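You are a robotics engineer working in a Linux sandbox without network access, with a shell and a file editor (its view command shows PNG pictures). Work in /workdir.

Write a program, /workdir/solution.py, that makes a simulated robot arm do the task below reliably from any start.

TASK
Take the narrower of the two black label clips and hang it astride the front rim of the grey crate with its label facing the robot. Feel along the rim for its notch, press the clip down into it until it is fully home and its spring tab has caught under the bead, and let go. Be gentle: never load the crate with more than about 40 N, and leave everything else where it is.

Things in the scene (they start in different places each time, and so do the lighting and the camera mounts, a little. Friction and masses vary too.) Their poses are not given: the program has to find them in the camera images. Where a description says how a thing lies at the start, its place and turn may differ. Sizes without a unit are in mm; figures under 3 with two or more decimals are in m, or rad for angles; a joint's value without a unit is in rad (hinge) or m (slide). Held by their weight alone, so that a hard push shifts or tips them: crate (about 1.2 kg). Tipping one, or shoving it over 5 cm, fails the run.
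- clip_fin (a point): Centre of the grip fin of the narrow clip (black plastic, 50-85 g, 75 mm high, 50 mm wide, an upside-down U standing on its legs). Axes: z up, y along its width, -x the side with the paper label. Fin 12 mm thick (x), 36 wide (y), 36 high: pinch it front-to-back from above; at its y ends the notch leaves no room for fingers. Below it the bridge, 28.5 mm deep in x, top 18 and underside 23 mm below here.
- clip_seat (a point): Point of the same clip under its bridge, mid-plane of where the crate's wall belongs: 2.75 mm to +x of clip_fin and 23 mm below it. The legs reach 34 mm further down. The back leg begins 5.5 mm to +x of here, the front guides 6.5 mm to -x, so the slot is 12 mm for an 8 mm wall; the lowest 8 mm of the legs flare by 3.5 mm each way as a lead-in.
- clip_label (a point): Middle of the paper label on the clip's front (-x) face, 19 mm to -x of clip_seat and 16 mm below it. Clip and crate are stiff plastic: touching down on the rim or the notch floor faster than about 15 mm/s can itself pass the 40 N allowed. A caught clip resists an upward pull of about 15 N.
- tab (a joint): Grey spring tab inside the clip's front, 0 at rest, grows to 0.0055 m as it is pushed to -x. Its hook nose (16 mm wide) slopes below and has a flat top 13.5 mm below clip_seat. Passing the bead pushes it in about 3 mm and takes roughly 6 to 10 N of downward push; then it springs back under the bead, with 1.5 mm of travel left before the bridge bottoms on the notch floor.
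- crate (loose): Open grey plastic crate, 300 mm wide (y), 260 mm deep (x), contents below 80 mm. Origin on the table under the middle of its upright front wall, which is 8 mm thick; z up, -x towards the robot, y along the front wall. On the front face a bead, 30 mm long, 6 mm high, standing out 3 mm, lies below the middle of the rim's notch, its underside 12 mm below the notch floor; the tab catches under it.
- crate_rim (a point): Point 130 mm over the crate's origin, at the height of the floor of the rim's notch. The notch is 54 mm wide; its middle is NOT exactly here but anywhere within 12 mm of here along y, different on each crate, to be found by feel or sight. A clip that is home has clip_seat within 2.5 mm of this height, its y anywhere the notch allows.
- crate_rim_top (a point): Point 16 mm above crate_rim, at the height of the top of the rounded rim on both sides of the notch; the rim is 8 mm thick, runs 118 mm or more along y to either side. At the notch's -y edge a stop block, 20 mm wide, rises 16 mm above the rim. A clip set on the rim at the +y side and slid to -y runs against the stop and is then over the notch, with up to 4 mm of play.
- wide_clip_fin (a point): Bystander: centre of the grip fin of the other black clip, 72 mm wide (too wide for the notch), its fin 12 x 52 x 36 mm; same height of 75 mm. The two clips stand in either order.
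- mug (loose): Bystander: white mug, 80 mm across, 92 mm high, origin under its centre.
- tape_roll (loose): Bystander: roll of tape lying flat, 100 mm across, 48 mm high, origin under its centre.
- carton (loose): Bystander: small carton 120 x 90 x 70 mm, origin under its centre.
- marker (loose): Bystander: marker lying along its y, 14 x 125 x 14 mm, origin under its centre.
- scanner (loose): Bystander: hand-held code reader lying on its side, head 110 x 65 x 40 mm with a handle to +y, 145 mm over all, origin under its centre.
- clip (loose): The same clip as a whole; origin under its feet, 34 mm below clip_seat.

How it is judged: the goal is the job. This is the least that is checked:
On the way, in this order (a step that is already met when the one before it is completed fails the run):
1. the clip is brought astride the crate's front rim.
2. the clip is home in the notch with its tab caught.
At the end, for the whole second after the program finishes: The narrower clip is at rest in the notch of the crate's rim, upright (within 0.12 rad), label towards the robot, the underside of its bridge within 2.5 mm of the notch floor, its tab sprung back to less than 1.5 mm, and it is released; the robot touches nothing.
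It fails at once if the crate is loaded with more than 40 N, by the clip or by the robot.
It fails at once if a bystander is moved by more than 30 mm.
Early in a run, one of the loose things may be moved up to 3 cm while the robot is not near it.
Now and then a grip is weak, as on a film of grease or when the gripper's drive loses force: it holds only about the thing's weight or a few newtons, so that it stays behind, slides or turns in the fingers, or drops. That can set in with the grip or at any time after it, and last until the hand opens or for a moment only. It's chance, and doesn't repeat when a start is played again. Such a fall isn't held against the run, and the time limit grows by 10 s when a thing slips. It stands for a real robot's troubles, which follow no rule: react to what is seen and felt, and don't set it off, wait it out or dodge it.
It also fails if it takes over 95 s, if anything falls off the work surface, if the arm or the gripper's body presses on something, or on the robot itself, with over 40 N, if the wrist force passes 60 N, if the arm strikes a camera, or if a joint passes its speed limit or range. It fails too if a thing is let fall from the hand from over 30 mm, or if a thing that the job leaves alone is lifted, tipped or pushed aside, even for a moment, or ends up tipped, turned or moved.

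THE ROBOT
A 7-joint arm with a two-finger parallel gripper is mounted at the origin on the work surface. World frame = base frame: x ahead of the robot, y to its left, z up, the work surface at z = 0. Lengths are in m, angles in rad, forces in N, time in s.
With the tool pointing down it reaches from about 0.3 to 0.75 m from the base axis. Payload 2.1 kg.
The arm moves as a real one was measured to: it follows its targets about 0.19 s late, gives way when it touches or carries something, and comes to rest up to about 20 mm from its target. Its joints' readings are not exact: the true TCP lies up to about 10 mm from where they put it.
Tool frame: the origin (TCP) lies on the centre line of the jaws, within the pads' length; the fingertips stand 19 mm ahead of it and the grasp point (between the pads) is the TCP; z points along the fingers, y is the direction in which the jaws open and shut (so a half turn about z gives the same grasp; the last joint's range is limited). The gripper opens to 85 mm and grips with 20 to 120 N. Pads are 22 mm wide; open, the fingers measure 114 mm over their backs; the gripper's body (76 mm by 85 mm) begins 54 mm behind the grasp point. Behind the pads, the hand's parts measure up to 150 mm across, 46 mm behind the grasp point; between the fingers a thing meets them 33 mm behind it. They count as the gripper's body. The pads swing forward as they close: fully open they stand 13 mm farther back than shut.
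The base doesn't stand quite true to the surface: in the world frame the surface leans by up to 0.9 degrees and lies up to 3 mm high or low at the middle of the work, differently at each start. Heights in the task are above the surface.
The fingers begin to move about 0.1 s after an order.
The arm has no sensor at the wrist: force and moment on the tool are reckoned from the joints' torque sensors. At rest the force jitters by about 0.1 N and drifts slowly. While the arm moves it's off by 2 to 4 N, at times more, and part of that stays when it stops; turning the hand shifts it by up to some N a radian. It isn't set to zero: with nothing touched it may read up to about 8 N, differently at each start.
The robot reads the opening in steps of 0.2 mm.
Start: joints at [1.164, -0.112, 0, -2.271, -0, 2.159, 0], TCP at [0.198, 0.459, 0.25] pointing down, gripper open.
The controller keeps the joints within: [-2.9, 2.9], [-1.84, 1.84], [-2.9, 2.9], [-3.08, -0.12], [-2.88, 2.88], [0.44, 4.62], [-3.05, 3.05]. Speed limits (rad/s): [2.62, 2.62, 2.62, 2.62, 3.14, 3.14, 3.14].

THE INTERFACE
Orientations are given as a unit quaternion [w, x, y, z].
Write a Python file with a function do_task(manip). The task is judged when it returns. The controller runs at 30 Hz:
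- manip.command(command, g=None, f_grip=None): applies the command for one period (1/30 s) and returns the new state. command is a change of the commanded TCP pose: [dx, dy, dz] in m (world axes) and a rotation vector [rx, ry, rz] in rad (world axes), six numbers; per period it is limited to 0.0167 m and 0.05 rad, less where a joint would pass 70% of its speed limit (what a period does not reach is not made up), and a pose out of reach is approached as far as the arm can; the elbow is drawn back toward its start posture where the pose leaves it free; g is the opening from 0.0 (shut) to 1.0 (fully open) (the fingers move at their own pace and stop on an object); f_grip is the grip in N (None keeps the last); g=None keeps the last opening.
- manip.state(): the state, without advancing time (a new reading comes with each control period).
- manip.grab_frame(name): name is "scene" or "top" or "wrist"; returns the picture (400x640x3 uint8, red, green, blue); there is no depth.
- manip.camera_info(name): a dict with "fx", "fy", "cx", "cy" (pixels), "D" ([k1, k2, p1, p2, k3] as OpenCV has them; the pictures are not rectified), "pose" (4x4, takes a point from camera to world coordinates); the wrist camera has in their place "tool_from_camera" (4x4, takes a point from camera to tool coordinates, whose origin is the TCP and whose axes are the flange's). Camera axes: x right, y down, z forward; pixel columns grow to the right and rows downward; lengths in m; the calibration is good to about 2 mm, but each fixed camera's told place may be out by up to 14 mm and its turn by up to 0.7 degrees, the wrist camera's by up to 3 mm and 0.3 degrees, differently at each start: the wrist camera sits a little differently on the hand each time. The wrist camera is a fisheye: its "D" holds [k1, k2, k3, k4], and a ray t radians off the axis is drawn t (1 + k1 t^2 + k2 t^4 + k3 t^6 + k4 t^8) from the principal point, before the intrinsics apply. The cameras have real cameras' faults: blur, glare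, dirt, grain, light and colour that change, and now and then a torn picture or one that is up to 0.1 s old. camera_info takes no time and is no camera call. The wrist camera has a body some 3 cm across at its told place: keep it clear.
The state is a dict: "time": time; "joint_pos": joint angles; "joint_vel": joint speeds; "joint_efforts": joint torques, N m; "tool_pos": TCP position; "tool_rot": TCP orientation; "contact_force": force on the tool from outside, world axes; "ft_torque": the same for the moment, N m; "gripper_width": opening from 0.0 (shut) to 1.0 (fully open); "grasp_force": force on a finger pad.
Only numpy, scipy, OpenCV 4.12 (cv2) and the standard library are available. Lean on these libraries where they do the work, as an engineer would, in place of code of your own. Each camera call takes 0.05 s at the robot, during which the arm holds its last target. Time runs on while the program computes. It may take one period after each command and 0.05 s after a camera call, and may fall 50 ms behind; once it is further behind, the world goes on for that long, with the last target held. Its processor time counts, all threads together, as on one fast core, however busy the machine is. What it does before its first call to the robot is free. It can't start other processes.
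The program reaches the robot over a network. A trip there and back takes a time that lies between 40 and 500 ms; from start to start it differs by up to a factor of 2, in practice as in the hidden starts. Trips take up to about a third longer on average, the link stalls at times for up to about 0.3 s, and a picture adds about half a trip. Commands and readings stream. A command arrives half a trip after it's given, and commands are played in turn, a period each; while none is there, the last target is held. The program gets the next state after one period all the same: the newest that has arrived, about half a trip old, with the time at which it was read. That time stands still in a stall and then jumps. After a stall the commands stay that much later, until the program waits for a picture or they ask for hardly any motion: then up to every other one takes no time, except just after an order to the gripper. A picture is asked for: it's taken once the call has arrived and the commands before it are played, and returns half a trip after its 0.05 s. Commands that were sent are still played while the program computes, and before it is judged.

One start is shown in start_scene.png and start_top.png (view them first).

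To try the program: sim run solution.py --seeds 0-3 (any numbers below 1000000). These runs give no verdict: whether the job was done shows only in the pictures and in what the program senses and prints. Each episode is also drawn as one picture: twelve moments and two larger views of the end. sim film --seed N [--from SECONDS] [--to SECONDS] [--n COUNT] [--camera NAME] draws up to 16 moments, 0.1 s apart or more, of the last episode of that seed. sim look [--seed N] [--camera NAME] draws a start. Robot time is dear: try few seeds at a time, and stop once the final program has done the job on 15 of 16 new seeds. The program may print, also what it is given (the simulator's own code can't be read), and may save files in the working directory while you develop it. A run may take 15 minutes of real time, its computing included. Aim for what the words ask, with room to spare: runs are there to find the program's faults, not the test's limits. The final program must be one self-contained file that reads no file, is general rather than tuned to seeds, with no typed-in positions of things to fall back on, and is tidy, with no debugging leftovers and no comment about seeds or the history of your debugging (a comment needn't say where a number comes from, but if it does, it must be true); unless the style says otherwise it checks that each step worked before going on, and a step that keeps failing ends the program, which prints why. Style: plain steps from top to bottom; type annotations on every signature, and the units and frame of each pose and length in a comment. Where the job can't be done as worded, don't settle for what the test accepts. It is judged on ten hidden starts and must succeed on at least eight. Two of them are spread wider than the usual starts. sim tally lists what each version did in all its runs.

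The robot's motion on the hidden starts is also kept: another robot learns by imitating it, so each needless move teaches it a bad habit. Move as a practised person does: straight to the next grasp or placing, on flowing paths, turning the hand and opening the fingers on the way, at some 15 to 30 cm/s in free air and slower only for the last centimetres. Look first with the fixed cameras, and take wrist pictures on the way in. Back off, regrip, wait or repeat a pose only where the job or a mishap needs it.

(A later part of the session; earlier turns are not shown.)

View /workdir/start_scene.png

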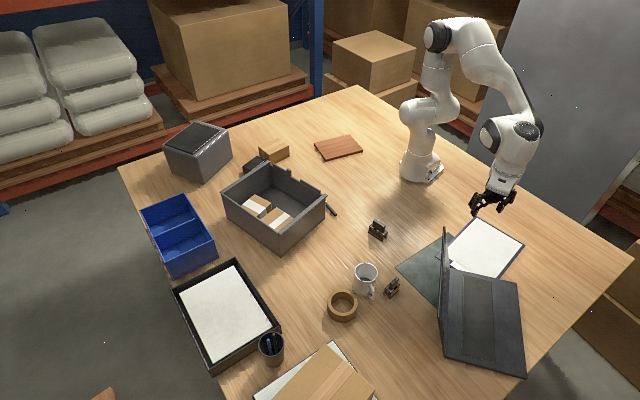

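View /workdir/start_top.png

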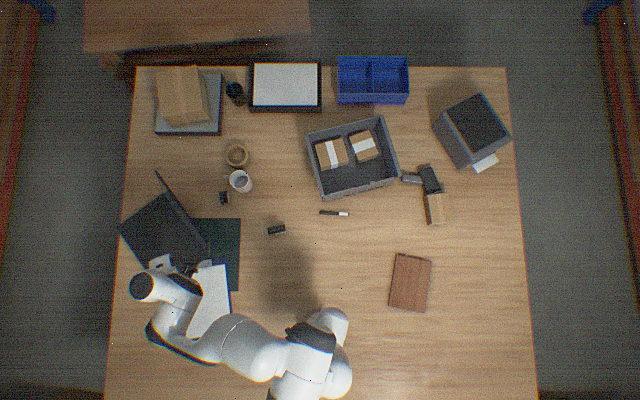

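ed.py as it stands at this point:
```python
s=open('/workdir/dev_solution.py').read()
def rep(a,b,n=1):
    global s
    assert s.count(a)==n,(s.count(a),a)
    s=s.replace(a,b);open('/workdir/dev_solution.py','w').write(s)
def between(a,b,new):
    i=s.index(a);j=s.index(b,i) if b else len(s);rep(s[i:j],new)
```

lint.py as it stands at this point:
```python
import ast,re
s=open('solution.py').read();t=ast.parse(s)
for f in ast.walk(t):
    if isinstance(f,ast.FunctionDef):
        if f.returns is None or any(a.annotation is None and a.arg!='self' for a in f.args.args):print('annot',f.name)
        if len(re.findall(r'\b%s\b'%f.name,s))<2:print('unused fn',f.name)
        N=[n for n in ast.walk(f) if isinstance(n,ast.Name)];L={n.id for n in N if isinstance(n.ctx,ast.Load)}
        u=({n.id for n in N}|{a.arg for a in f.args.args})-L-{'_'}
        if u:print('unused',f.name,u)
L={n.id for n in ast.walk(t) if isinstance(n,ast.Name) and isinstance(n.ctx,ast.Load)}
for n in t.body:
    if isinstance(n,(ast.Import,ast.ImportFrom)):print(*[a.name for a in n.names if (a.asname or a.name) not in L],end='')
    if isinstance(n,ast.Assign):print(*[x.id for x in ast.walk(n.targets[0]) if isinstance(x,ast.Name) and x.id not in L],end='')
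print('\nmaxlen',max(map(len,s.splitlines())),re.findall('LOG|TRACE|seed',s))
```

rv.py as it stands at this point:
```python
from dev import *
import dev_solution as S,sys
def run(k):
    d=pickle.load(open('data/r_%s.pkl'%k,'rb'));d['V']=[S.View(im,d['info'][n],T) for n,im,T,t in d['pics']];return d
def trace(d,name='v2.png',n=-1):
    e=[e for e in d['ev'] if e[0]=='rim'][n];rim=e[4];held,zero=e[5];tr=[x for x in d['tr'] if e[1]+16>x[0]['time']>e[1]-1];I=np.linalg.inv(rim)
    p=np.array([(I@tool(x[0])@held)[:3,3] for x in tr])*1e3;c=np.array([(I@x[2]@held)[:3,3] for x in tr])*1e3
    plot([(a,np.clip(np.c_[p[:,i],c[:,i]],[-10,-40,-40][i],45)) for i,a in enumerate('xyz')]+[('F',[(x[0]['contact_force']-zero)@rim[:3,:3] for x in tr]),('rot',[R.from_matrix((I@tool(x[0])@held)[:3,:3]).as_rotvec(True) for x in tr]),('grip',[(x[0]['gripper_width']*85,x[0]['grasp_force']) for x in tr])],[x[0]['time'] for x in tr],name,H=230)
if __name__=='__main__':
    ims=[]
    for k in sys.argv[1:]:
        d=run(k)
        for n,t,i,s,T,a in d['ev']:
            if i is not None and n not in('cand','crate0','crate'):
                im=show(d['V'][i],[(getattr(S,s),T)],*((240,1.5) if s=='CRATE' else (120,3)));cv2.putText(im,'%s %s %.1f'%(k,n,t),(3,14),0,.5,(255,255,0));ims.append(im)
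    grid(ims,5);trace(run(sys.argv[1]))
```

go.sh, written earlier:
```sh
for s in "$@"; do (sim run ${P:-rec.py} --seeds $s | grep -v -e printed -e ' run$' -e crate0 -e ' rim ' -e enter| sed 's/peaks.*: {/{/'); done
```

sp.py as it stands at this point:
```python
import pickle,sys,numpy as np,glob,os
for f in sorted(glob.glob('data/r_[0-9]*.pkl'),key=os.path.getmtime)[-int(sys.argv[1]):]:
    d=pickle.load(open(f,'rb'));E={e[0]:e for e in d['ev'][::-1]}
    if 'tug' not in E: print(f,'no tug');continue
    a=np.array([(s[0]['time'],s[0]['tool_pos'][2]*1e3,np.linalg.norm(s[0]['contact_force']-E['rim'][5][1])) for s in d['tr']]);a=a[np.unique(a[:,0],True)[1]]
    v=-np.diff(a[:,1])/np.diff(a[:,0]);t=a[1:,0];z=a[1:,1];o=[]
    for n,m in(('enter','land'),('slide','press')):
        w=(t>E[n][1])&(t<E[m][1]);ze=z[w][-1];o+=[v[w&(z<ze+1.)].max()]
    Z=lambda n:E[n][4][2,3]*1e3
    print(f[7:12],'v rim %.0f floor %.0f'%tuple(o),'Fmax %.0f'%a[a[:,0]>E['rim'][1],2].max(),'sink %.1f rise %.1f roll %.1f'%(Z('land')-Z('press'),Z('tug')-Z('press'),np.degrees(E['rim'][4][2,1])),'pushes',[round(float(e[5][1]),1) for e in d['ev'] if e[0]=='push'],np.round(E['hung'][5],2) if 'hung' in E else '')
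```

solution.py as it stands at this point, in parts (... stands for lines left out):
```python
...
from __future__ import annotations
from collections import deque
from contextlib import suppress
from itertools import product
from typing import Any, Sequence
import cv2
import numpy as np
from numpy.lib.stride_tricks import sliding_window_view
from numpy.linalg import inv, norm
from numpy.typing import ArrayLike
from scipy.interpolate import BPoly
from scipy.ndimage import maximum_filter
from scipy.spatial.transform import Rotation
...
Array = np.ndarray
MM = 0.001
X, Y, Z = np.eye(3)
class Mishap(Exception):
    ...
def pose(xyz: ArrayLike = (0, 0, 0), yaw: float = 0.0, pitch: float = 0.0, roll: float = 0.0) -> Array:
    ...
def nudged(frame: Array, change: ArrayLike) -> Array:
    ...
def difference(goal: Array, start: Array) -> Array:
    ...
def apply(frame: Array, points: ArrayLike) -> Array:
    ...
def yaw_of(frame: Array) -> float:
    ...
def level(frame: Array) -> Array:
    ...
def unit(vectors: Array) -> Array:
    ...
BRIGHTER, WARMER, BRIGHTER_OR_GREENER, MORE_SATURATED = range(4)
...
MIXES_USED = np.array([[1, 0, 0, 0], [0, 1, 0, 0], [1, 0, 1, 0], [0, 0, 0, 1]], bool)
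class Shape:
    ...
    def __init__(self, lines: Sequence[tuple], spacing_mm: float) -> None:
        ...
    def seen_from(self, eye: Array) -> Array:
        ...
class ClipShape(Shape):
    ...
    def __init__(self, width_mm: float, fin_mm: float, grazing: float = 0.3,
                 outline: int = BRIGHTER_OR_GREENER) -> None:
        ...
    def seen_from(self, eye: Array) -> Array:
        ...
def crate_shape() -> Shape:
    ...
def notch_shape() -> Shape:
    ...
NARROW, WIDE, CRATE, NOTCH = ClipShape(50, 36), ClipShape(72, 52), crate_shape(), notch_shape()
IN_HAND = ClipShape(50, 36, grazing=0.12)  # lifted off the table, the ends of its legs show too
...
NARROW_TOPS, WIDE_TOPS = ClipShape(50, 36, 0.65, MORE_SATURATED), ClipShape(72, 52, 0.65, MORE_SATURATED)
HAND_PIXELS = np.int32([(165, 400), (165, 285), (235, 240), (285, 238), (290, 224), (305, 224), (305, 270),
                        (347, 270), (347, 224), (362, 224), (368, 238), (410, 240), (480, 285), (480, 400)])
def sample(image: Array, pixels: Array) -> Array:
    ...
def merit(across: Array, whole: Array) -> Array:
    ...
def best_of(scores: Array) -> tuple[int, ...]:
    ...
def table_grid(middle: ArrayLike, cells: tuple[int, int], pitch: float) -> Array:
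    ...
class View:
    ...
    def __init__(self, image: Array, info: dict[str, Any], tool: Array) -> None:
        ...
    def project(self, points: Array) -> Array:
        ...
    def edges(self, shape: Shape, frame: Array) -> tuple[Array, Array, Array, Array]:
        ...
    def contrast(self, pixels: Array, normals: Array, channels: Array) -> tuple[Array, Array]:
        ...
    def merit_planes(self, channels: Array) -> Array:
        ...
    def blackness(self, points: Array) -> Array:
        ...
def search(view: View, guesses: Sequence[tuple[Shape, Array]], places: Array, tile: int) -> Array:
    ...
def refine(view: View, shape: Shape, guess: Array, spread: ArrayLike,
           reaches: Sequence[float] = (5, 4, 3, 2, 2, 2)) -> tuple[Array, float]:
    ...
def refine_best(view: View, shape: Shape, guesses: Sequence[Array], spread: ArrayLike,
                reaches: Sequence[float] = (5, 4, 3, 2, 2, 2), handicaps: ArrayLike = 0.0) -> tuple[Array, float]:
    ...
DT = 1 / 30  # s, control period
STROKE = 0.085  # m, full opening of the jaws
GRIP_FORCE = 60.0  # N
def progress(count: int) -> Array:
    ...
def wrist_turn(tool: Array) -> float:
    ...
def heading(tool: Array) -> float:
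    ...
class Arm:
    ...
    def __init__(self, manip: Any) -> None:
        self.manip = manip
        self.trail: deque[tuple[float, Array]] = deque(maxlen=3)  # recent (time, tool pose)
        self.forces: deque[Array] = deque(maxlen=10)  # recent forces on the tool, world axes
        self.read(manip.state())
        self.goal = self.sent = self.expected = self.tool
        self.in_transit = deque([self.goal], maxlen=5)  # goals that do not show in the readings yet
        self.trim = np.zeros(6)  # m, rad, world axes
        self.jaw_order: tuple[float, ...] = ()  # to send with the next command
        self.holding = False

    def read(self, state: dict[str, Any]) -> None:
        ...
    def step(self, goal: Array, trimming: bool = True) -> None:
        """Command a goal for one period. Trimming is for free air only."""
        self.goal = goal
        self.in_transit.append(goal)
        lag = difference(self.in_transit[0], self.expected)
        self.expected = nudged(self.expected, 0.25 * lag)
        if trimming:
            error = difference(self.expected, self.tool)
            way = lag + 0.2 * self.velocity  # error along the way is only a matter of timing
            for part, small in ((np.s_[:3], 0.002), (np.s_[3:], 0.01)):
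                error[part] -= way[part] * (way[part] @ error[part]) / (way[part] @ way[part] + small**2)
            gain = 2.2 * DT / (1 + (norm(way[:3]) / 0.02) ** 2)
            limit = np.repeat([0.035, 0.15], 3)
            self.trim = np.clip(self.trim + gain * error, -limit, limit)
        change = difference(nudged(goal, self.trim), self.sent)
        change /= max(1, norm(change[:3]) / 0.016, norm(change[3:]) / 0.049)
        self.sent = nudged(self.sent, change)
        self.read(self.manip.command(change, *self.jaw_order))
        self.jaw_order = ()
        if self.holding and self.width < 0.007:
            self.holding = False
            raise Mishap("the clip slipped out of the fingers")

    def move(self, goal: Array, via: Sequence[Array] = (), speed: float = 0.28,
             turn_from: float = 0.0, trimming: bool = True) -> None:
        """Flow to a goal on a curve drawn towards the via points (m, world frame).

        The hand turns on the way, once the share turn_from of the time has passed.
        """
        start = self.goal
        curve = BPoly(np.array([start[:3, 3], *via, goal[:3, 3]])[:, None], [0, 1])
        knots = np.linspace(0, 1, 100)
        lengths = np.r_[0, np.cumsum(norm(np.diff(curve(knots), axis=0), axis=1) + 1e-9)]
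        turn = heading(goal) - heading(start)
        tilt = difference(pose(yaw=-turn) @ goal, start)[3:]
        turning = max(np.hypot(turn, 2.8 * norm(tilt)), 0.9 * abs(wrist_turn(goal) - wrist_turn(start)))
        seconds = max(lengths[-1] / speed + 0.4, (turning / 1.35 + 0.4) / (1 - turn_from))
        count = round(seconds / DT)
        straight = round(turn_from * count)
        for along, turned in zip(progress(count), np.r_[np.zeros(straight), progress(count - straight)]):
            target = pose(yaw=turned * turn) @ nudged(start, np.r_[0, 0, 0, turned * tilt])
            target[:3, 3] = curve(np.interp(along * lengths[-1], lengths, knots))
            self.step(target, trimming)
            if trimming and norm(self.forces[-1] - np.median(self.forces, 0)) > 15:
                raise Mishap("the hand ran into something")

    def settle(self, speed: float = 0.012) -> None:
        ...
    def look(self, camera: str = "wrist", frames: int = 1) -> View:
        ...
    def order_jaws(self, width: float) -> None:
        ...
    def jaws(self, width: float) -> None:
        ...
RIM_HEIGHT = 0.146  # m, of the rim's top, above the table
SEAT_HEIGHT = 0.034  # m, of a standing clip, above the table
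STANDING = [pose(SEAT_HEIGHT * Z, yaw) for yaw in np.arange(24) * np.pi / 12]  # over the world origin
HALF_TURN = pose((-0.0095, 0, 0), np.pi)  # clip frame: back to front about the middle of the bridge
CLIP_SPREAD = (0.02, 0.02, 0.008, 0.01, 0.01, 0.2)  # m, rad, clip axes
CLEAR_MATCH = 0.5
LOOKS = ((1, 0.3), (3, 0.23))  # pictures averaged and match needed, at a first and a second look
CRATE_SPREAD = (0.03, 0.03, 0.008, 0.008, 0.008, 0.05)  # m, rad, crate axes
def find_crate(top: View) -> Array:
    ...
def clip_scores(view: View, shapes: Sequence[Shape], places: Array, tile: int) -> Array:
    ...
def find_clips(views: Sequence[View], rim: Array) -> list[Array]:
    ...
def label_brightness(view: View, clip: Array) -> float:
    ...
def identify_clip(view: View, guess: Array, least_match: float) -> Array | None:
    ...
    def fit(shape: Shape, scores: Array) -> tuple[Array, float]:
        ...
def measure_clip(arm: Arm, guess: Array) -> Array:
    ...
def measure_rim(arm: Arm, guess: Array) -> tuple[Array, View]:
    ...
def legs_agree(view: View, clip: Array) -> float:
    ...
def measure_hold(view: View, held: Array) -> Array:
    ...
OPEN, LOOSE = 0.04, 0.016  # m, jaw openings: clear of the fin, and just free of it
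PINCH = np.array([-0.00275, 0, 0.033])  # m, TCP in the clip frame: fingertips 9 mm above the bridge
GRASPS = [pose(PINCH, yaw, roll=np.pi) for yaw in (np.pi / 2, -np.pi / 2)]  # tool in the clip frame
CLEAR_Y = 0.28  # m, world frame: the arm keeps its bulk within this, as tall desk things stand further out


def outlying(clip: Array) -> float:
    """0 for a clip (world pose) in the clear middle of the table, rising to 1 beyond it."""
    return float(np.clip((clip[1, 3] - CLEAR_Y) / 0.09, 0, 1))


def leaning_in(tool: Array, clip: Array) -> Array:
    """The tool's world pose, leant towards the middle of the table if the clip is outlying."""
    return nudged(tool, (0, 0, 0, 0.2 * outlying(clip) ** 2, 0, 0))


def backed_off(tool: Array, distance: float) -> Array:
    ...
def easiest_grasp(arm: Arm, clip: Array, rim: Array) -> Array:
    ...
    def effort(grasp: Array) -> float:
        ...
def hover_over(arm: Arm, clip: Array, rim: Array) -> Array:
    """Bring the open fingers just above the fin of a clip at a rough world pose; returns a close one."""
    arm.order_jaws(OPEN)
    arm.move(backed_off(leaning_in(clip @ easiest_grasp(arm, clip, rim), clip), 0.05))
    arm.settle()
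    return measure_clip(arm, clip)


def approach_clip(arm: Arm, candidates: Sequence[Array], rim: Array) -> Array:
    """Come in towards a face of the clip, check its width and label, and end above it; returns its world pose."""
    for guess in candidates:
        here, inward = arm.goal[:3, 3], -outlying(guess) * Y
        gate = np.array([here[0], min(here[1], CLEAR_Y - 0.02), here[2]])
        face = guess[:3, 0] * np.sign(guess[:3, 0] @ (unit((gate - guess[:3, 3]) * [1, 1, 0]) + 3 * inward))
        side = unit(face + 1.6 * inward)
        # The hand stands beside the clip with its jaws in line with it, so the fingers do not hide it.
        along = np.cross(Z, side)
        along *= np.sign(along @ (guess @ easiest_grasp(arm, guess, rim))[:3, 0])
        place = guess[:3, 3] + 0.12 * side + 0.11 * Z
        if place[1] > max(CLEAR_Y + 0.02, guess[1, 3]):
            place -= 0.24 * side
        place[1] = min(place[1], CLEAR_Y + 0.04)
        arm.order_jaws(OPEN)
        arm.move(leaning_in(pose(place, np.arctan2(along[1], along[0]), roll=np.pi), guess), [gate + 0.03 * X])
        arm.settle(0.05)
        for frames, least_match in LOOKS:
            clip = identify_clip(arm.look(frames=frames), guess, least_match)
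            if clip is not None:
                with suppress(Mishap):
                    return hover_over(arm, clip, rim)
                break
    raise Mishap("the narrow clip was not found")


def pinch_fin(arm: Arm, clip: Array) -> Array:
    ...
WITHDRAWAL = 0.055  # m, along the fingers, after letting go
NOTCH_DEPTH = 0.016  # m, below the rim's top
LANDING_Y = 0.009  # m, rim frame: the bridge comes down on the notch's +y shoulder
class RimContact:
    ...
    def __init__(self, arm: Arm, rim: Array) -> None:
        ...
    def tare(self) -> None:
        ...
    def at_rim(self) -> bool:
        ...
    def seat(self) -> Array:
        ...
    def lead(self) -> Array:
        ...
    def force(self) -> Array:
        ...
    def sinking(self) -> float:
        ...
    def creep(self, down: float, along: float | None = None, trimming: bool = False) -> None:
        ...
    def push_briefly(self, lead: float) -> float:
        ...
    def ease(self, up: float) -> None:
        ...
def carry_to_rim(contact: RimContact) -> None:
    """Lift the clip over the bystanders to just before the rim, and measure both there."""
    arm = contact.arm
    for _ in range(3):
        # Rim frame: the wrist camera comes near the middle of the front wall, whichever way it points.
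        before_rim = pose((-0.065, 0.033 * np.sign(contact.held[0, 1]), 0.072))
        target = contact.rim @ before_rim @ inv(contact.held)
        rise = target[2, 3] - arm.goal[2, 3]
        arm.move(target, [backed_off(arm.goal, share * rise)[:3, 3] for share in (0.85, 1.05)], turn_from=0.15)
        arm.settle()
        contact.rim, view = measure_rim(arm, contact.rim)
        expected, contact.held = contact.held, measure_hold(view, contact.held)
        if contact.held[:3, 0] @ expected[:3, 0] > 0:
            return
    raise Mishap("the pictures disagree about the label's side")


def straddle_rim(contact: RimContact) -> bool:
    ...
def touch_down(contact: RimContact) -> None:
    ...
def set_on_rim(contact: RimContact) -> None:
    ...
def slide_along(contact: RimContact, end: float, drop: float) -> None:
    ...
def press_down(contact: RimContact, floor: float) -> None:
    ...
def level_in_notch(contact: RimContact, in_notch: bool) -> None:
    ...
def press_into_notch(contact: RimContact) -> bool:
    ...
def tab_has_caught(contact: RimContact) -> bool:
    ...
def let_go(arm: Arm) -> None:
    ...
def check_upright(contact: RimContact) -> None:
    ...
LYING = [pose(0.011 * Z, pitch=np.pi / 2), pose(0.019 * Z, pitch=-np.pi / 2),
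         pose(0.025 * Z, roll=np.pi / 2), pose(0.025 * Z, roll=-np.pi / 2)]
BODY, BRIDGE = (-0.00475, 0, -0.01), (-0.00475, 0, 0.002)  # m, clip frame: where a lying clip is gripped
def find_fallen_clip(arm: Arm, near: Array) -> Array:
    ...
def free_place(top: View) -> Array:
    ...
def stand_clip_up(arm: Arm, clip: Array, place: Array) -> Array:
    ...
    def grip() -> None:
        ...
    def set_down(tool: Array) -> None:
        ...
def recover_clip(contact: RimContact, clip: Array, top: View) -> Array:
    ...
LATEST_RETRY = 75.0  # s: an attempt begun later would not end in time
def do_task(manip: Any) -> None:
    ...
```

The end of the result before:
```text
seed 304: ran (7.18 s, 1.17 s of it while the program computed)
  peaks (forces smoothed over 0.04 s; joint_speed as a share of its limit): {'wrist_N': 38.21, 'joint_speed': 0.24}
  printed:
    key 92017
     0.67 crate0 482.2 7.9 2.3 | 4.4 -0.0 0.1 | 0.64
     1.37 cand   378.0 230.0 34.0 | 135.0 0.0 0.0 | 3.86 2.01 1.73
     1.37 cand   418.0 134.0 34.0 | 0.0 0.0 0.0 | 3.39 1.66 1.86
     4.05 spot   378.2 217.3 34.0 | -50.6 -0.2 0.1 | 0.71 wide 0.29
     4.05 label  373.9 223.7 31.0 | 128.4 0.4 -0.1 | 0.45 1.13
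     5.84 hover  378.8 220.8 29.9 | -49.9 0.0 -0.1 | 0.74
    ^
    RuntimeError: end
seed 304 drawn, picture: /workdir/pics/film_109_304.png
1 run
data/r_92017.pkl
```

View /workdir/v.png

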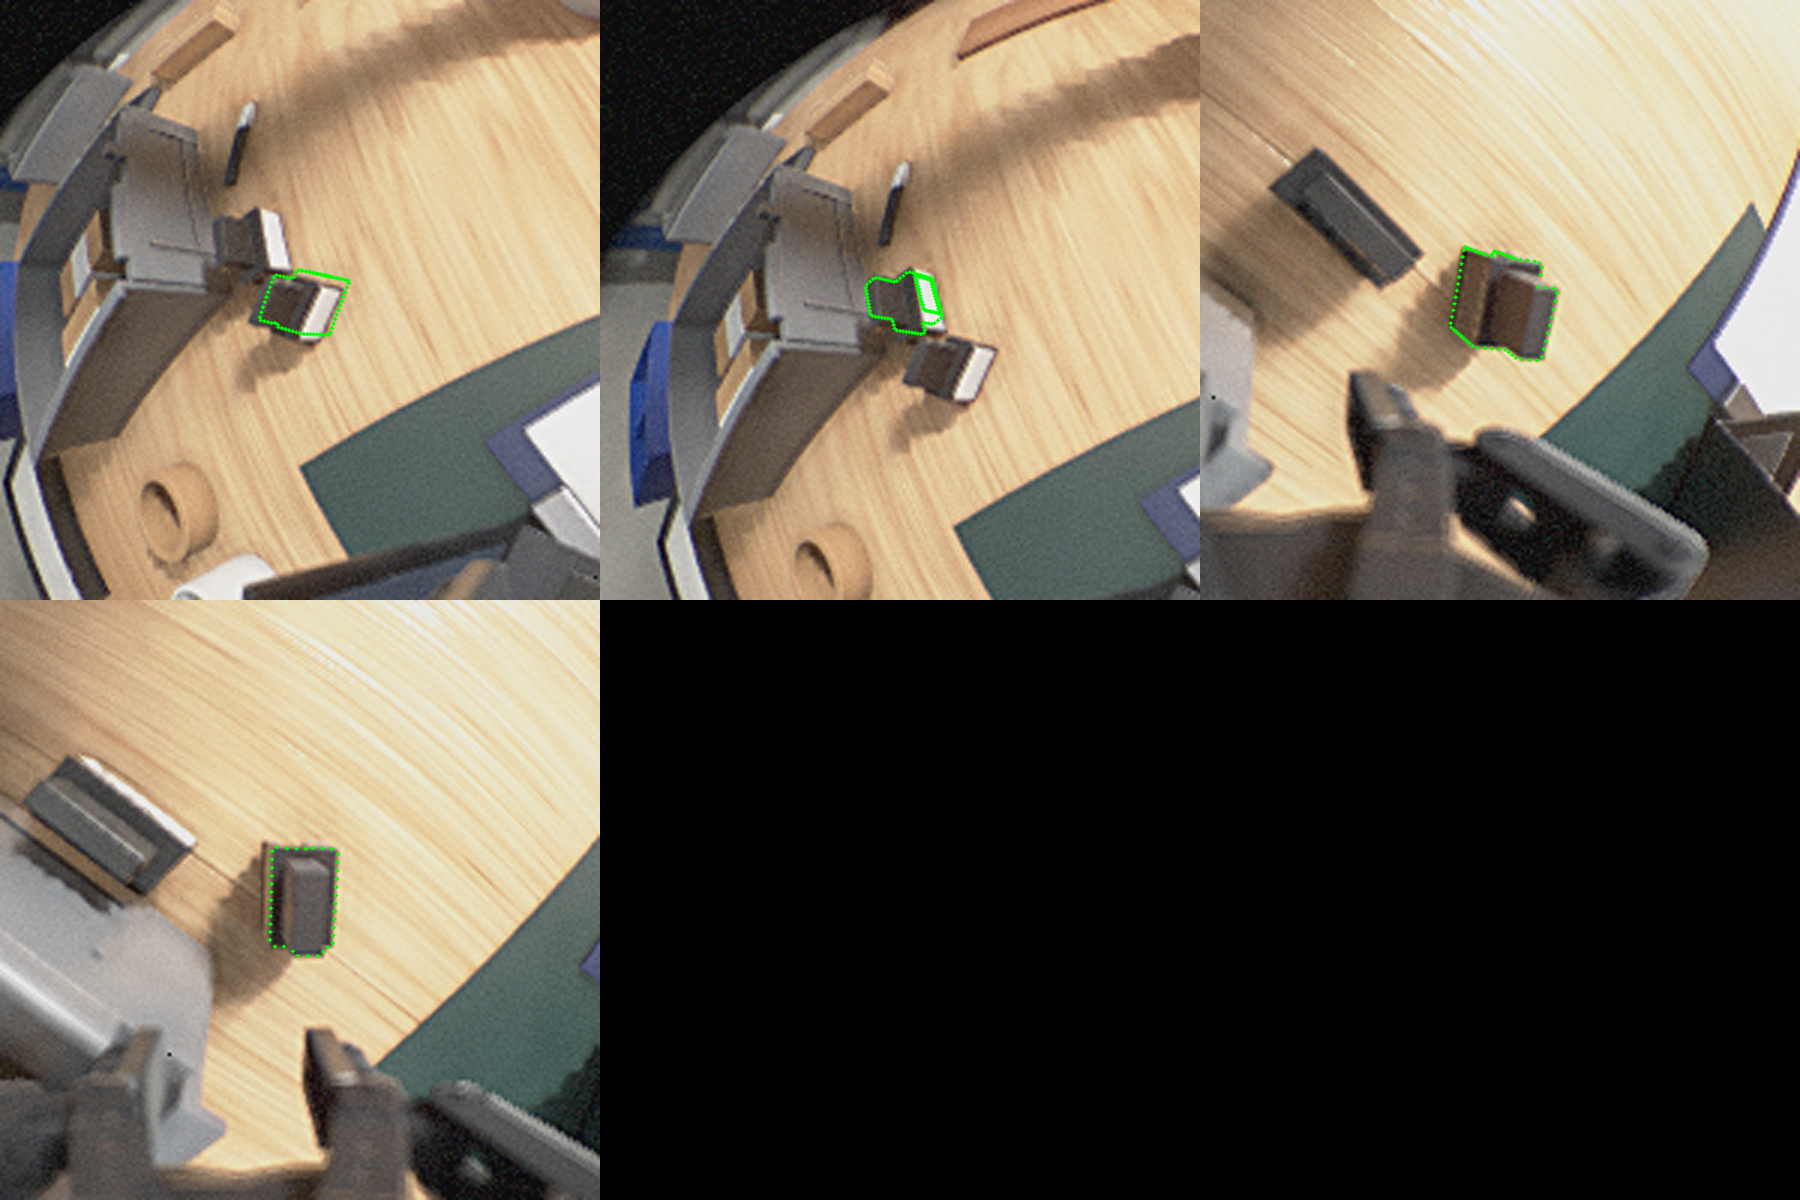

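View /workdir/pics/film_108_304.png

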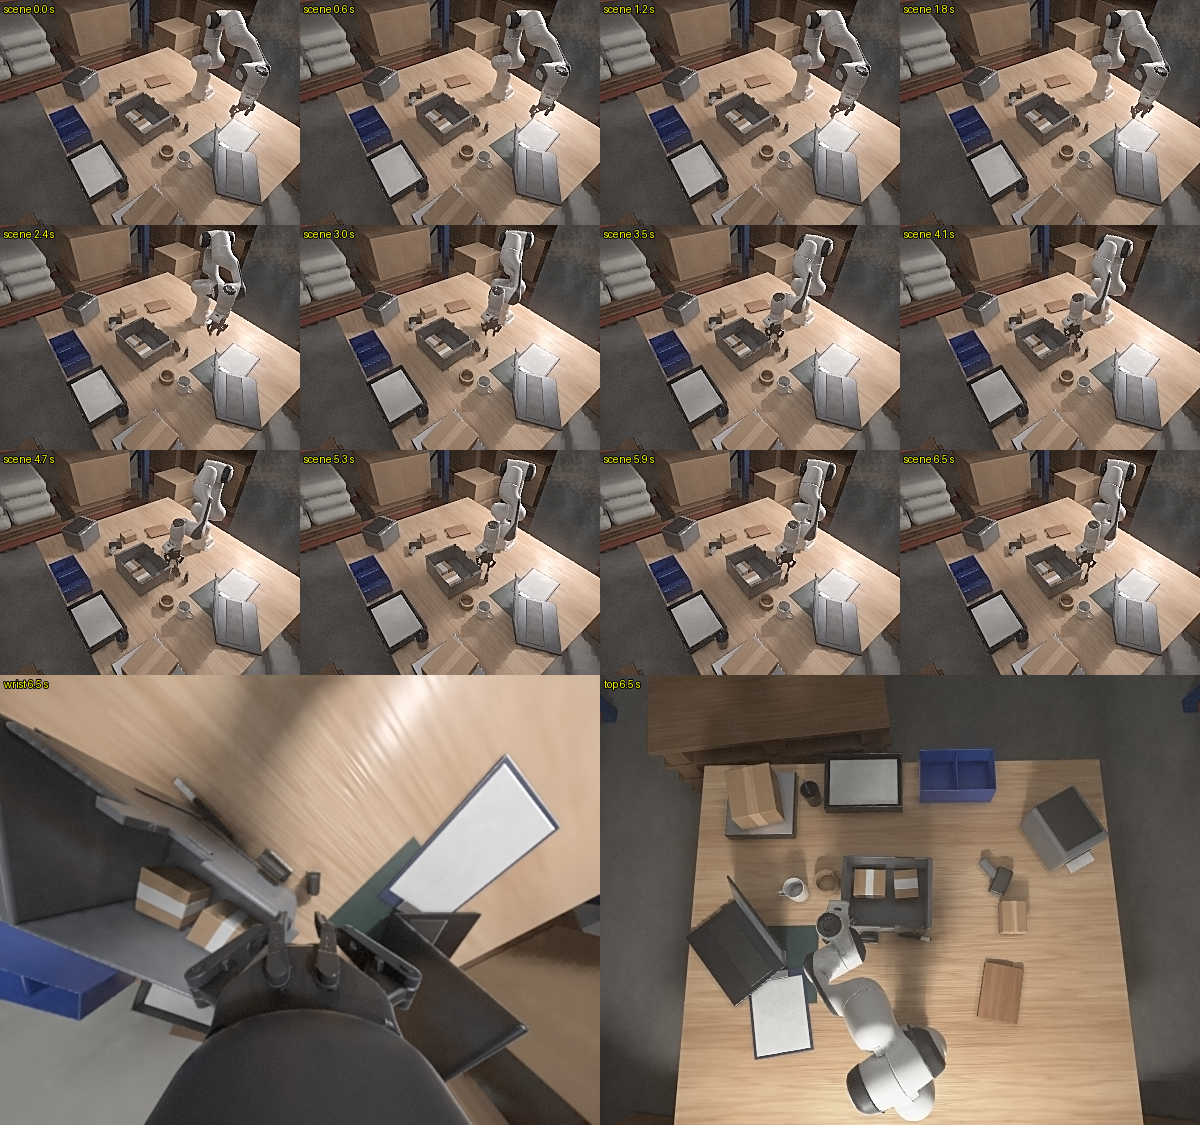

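```bash
cd /workdir; export OPENBLAS_NUM_THREADS=1; python3 - <<'E'
import pickle,glob,numpy as np
o=[]
for f in glob.glob('data/r_[0-9]*.pkl'):
    d=pickle.load(open(f,'rb'));t=[e[1] for e in d['ev'] if e[0]=='enter']
    if t:F=np.array([s[0]['contact_force'] for s in d['tr'] if s[0]['time']<t[0]]);o.append(np.linalg.norm(F-F[0],axis=1).max())
print('free-air force drift',np.sort(o).round(0));print(d['info']['wrist']['tool_from_camera'][:3,3])
from ed import *
rep('''def leaning_in(''','''def gap_to_crate(point: Array, rim: Array) -> float:
    """Level distance (m) from a world point to the crate, given the world pose of its rim frame."""
    off_middle = abs(apply(inv(rim), point)[:2] - (0.125, 0))
    return float(norm(np.maximum(off_middle - (0.135, 0.17), 0)))


def leaning_in(''')
rep("""        place[1] = min(place[1], CLEAR_Y + 0.04)
""","""        place[1] = min(place[1], CLEAR_Y + 0.04)
        if gap_to_crate(place, rim) < 0.1:
            place[2] = RIM_HEIGHT + 0.06
""")
rep("""    arm.move(backed_off(leaning_in(clip @ easiest_grasp(arm, clip, rim), clip), 0.05))
""","""    above = backed_off(leaning_in(clip @ easiest_grasp(arm, clip, rim), clip), 0.05)
    arm.move(above, [np.r_[above[:2, 3], max(above[2, 3], arm.goal[2, 3])]])
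""")
rep("(0.85, 1.05)","(0.95, 1.1)")
rep("""        self.goal = self.sent""","""        self.first_force = self.forces[0]
        self.goal = self.sent""")
rep("""            if trimming and norm(self.forces[-1] - np.median(self.forces, 0)) > 15:
                raise Mishap("the hand ran into something")
""","")
rep("""            raise Mishap("the clip slipped out of the fingers")
""","""            raise Mishap("the clip slipped out of the fingers")
        jolt, load = norm(self.forces[-1] - [np.median(self.forces, 0), self.first_force], axis=1)
        if trimming and (jolt > 15 or load > 24):
            raise Mishap("the hand ran into something")
""")
E
grep -v '#DEV' dev_solution.py > solution.py; python3 lint.py; bash go.sh 304 300
```

```text
free-air force drift [ 3.  4.  4.  5.  5.  6.  6.  6.  6.  6.  6.  7.  7.  9. 10. 10. 10. 10.
 10. 12. 13. 17. 23. 24. 32.]
[-0.06759728  0.0043128  -0.12297352]
annotations
maxlen 118 []
seed 304: ran (88.39 s, 1.79 s of it while the program computed)
  {'wrist_N': 20.22, 'joint_speed': 0.46}
    key 92017
     4.01 spot   379.8 218.0 33.9 | -48.9 -0.1 0.0 | 0.66 wide 0.31
     4.01 label  376.5 222.6 32.8 | 128.0 0.2 -0.3 | 0.38 1.06
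     6.00 hover  379.8 220.1 38.6 | -48.2 -0.1 0.1 | 0.75
     7.90 grip   -2.7 -1.0 33.8 | 89.6 0.1 179.9 | 11.02 59.32
    10.72 notch  485.8 -33.2 148.5 | 5.4 -1.0 -0.2 | 0.55 -7.50
    10.80 held   421.3 38.6 215.5 | 2.8 -0.0 -0.1 | 0.40 -0.06 2.74 -0.32 legs 2.64
    15.67 land   -2.4 9.3 0.1 | 0.0 0.0 0.0 | -1.71 0.77 2.62 2.20 0.05 -9.02
    16.03 slide  -2.6 7.5 -2.1 | 0.0 0.0 0.0 | -1.90 1.05 1.52 2.42 -5.83 -8.70
    22.03 press  -3.9 4.1 -15.4 | 0.0 0.0 0.0 | -2.72 -1.41 10.14 -3.56 3.37 -22.46
    The hand went 15.4 mm down from the rim.
    22.90 tug    -3.6 3.9 -11.4 | 0.0 0.0 0.0 | -1.63 0.38 -1.10 -0.59 0.20 10.61
    A tug raised it by 3.9 mm.
    24.77 land   -5.1 0.1 -13.5 | 0.0 0.0 0.0 | 0.24 0.07 2.56 1.30 -0.47 -10.67
    30.13 press  -4.4 -0.8 -17.8 | 0.0 0.0 0.0 | -1.09 1.32 10.42 -5.56 0.37 -28.44
    31.77 tug    -3.7 -1.2 -13.4 | 0.0 0.0 0.0 | -1.45 0.43 -0.58 -0.33 0.10 10.12
    A tug raised it by 3.8 mm.
    34.07 land   -3.9 -0.8 -14.0 | 0.0 0.0 0.0 | 0.08 0.39 2.51 -0.28 -0.29 -12.32
    Attempt 1: the tab has not caught.
    36.41 hover  480.7 -24.2 142.8 | 6.5 0.0 0.1 | 0.55
    38.11 grip   -1.6 -0.4 35.1 | 89.7 -0.2 -178.6 | 11.02 60.29
    39.01 land   -3.9 9.5 -5.9 | 0.0 0.0 0.0 | -0.50 0.17 2.56 0.02 -0.01 -9.72
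    42.21 slide  -2.1 -12.0 -10.1 | 0.0 0.0 0.0 | 1.48 4.07 4.80 -1.04 -14.28 -13.58
    45.24 land   -2.6 -1.8 -25.6 | 0.0 0.0 0.0 | 0.21 0.07 7.07 0.07 3.63 -10.57
    48.71 press  -2.3 -1.8 -25.8 | 0.0 0.0 0.0 | -0.92 -0.48 10.68 -2.28 3.50 -26.17
    50.48 tug    -2.4 -1.9 -21.7 | 0.0 0.0 0.0 | -0.37 -0.16 -1.54 0.31 0.03 12.31
    A tug raised it by 3.7 mm.
    52.88 land   -3.2 -1.7 -25.4 | 0.0 0.0 0.0 | 0.34 -0.01 4.35 1.84 -0.11 -7.95
    Attempt 2: the tab has not caught.
    55.58 hover  486.8 -46.1 132.4 | 10.3 -0.1 -0.0 | 0.70
    57.44 grip   -4.3 2.8 39.6 | 88.7 0.5 -179.3 | 10.68 61.25
    58.61 land   -2.4 -12.9 -16.3 | 0.0 0.0 0.0 | -0.48 -0.10 2.51 0.07 -0.01 -12.59
    58.61 slide  -2.4 -12.9 -16.3 | 0.0 0.0 0.0 | -0.48 -0.10 2.51 0.07 -0.01 -12.59
    61.58 land   -4.9 -4.4 -29.8 | 0.0 0.0 0.0 | 1.46 -0.47 2.53 2.69 4.37 -12.15
    65.08 press  -3.3 -4.5 -30.1 | 0.0 0.0 0.0 | -1.00 -0.95 10.63 -0.19 4.37 -27.81
    67.14 tug    -2.9 -5.2 -26.1 | 0.0 0.0 0.0 | 2.49 -0.33 -7.31 2.88 0.47 16.89
    A tug raised it by 3.6 mm.
    70.24 land   -3.6 -5.1 -29.7 | 0.0 0.0 0.0 | -0.28 -0.61 3.85 7.50 0.49 -10.57
    Attempt 3: the tab has not caught.
    72.90 hover  486.0 -47.1 130.2 | 10.1 -0.1 -0.0 | 0.72
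    74.71 grip   -2.6 1.2 39.9 | 88.9 0.4 -179.2 | 10.85 60.00
    75.91 land   -1.6 -13.7 -18.6 | 0.0 0.0 0.0 | -0.65 0.14 2.53 0.07 -0.03 -12.95
    75.91 slide  -1.6 -13.7 -18.6 | 0.0 0.0 0.0 | -0.65 0.14 2.53 0.07 -0.03 -12.95
    79.08 land   -2.6 -5.3 -30.3 | 0.0 0.0 0.0 | 0.18 -1.77 2.56 2.60 5.05 -15.95
    82.74 press  -1.6 -5.4 -30.5 | 0.0 0.0 0.0 | -1.88 -1.05 10.25 0.91 4.45 -31.17
    84.71 tug    -2.7 -6.4 -28.1 | 0.0 0.0 0.0 | 2.37 -1.51 -9.38 1.36 0.57 16.03
    A tug raised it by 2.0 mm.
    86.97 hung   487.4 -51.1 136.5 | 5.4 0.0 0.0 | 0.66 0.60 0.65
    The clip is home and its tab has caught.
seed 300: ran (27.45 s, 1.48 s of it while the program computed)
  {'wrist_N': 13.29, 'joint_speed': 0.46}
    key 53841
     3.92 spot   484.5 237.6 34.4 | -123.3 -0.1 0.1 | 0.71 wide 0.33
     3.92 label  488.0 242.3 35.2 | 56.5 0.1 -0.4 | 0.53 0.99
     5.85 hover  484.0 233.0 35.8 | -126.2 0.2 0.1 | 0.79
     7.51 grip   -3.0 0.1 37.7 | -88.6 -0.5 -179.9 | 10.85 60.54
    12.62 notch  607.1 -206.4 149.8 | -7.7 -1.1 -0.4 | 0.56 7.41
    12.70 held   530.1 -226.5 218.7 | -8.3 -0.2 -0.4 | 0.49 -0.72 -0.39 -0.41 legs 7.89
    17.73 land   0.5 9.4 -1.8 | 0.0 0.0 0.0 | -0.38 0.00 2.56 -0.36 0.05 -8.97
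    18.52 slide  0.3 3.2 -4.1 | 0.0 0.0 0.0 | -0.37 0.37 0.52 -0.09 -6.29 -9.78
    22.83 press  0.4 3.0 -17.1 | 0.0 0.0 0.0 | -2.79 -0.09 10.19 -0.29 0.31 -22.63
    The hand went 15.4 mm down from the rim.
    23.93 tug    0.7 2.7 -15.3 | 0.0 0.0 0.0 | -1.71 -0.38 -4.21 -0.29 0.28 16.19
    A tug raised it by 1.8 mm.
    26.11 hung   607.4 -206.2 137.8 | -7.7 0.0 0.0 | 0.62 0.49 0.41
    The clip is home and its tab has caught.
```

```bash
cd /workdir; export OPENBLAS_NUM_THREADS=1; cp data/r_92017.pkl data/r_bad304.pkl; python3 - <<'E'
from rv import *
for f in glob.glob('data/r_[0-9]*.pkl'):
    d=pickle.load(open(f,'rb'));t=[e[1] for e in d['ev'] if e[0]=='enter']
    if t:
        F=np.array([s[0]['contact_force'] for s in d['tr'] if s[0]['time']<t[0]]);n=np.linalg.norm(F-F[0],axis=1)
        if n.max()>12:print(f,n[n.argmax()-2:n.argmax()+3].round(),d['tr'][n.argmax()][0]['time'],[(e[0],round(e[1],2)) for e in d['ev'] if e[0] in('grip','enter')])
d=run('bad304');e=[e for e in d['ev'] if e[0]=='rim'][0];I=np.linalg.inv(e[4]);tr=[x for x in d['tr'] if 14<x[0]['time']<70]
p=np.array([(I@tool(x[0]))[:3,3] for x in tr])*1e3;c=np.array([(I@x[2])[:3,3] for x in tr])*1e3
plot([(a,np.clip(np.c_[p[:,i],c[:,i]],-25,40)) for i,a in enumerate('xyz')]+[('F',[(x[0]['contact_force']-e[5][1])@e[4][:3,:3] for x in tr]),('grip',[(x[0]['gripper_width']*85,x[0]['grasp_force']) for x in tr])],[x[0]['time'] for x in tr],'v2.png',H=250)
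grid([show(d['V'][i],[(getattr(S,s),T)],110,3) for n,t,i,s,T,x in d['ev'] if n in('held','hover','hung') and t>9],5)
E
```

View /workdir/v2.png

View /workdir/v.png

```text
data/r_53841.pkl [ 1.  1. 17.  1.  1.] 7.4083 [('grip', 7.51), ('enter', 16.1)]
data/r_35129.pkl [ 3.  3. 32. 10.  8.] 20.3917 [('grip', 7.33), ('grip', 37.63), ('enter', 43.67)]
data/r_98428.pkl [ 3.  2. 23.  2.  2.] 7.3167 [('grip', 7.45), ('enter', 14.56)]
data/r_04449.pkl [ 4.  4. 12.  5.  4.] 7.125 [('grip', 7.23), ('enter', 14.15)]
data/r_99940.pkl [11. 12. 13. 12. 12.] 13.8 [('grip', 6.72), ('enter', 14.22)]
data/r_35082.pkl [ 3.  2. 24.  3.  2.] 23.1 [('grip', 6.7), ('grip', 33.38), ('enter', 39.8)]
data/r_02014.pkl [ 4.  5. 17.  5.  4.] 6.5583 [('grip', 6.69), ('enter', 13.52)]
```

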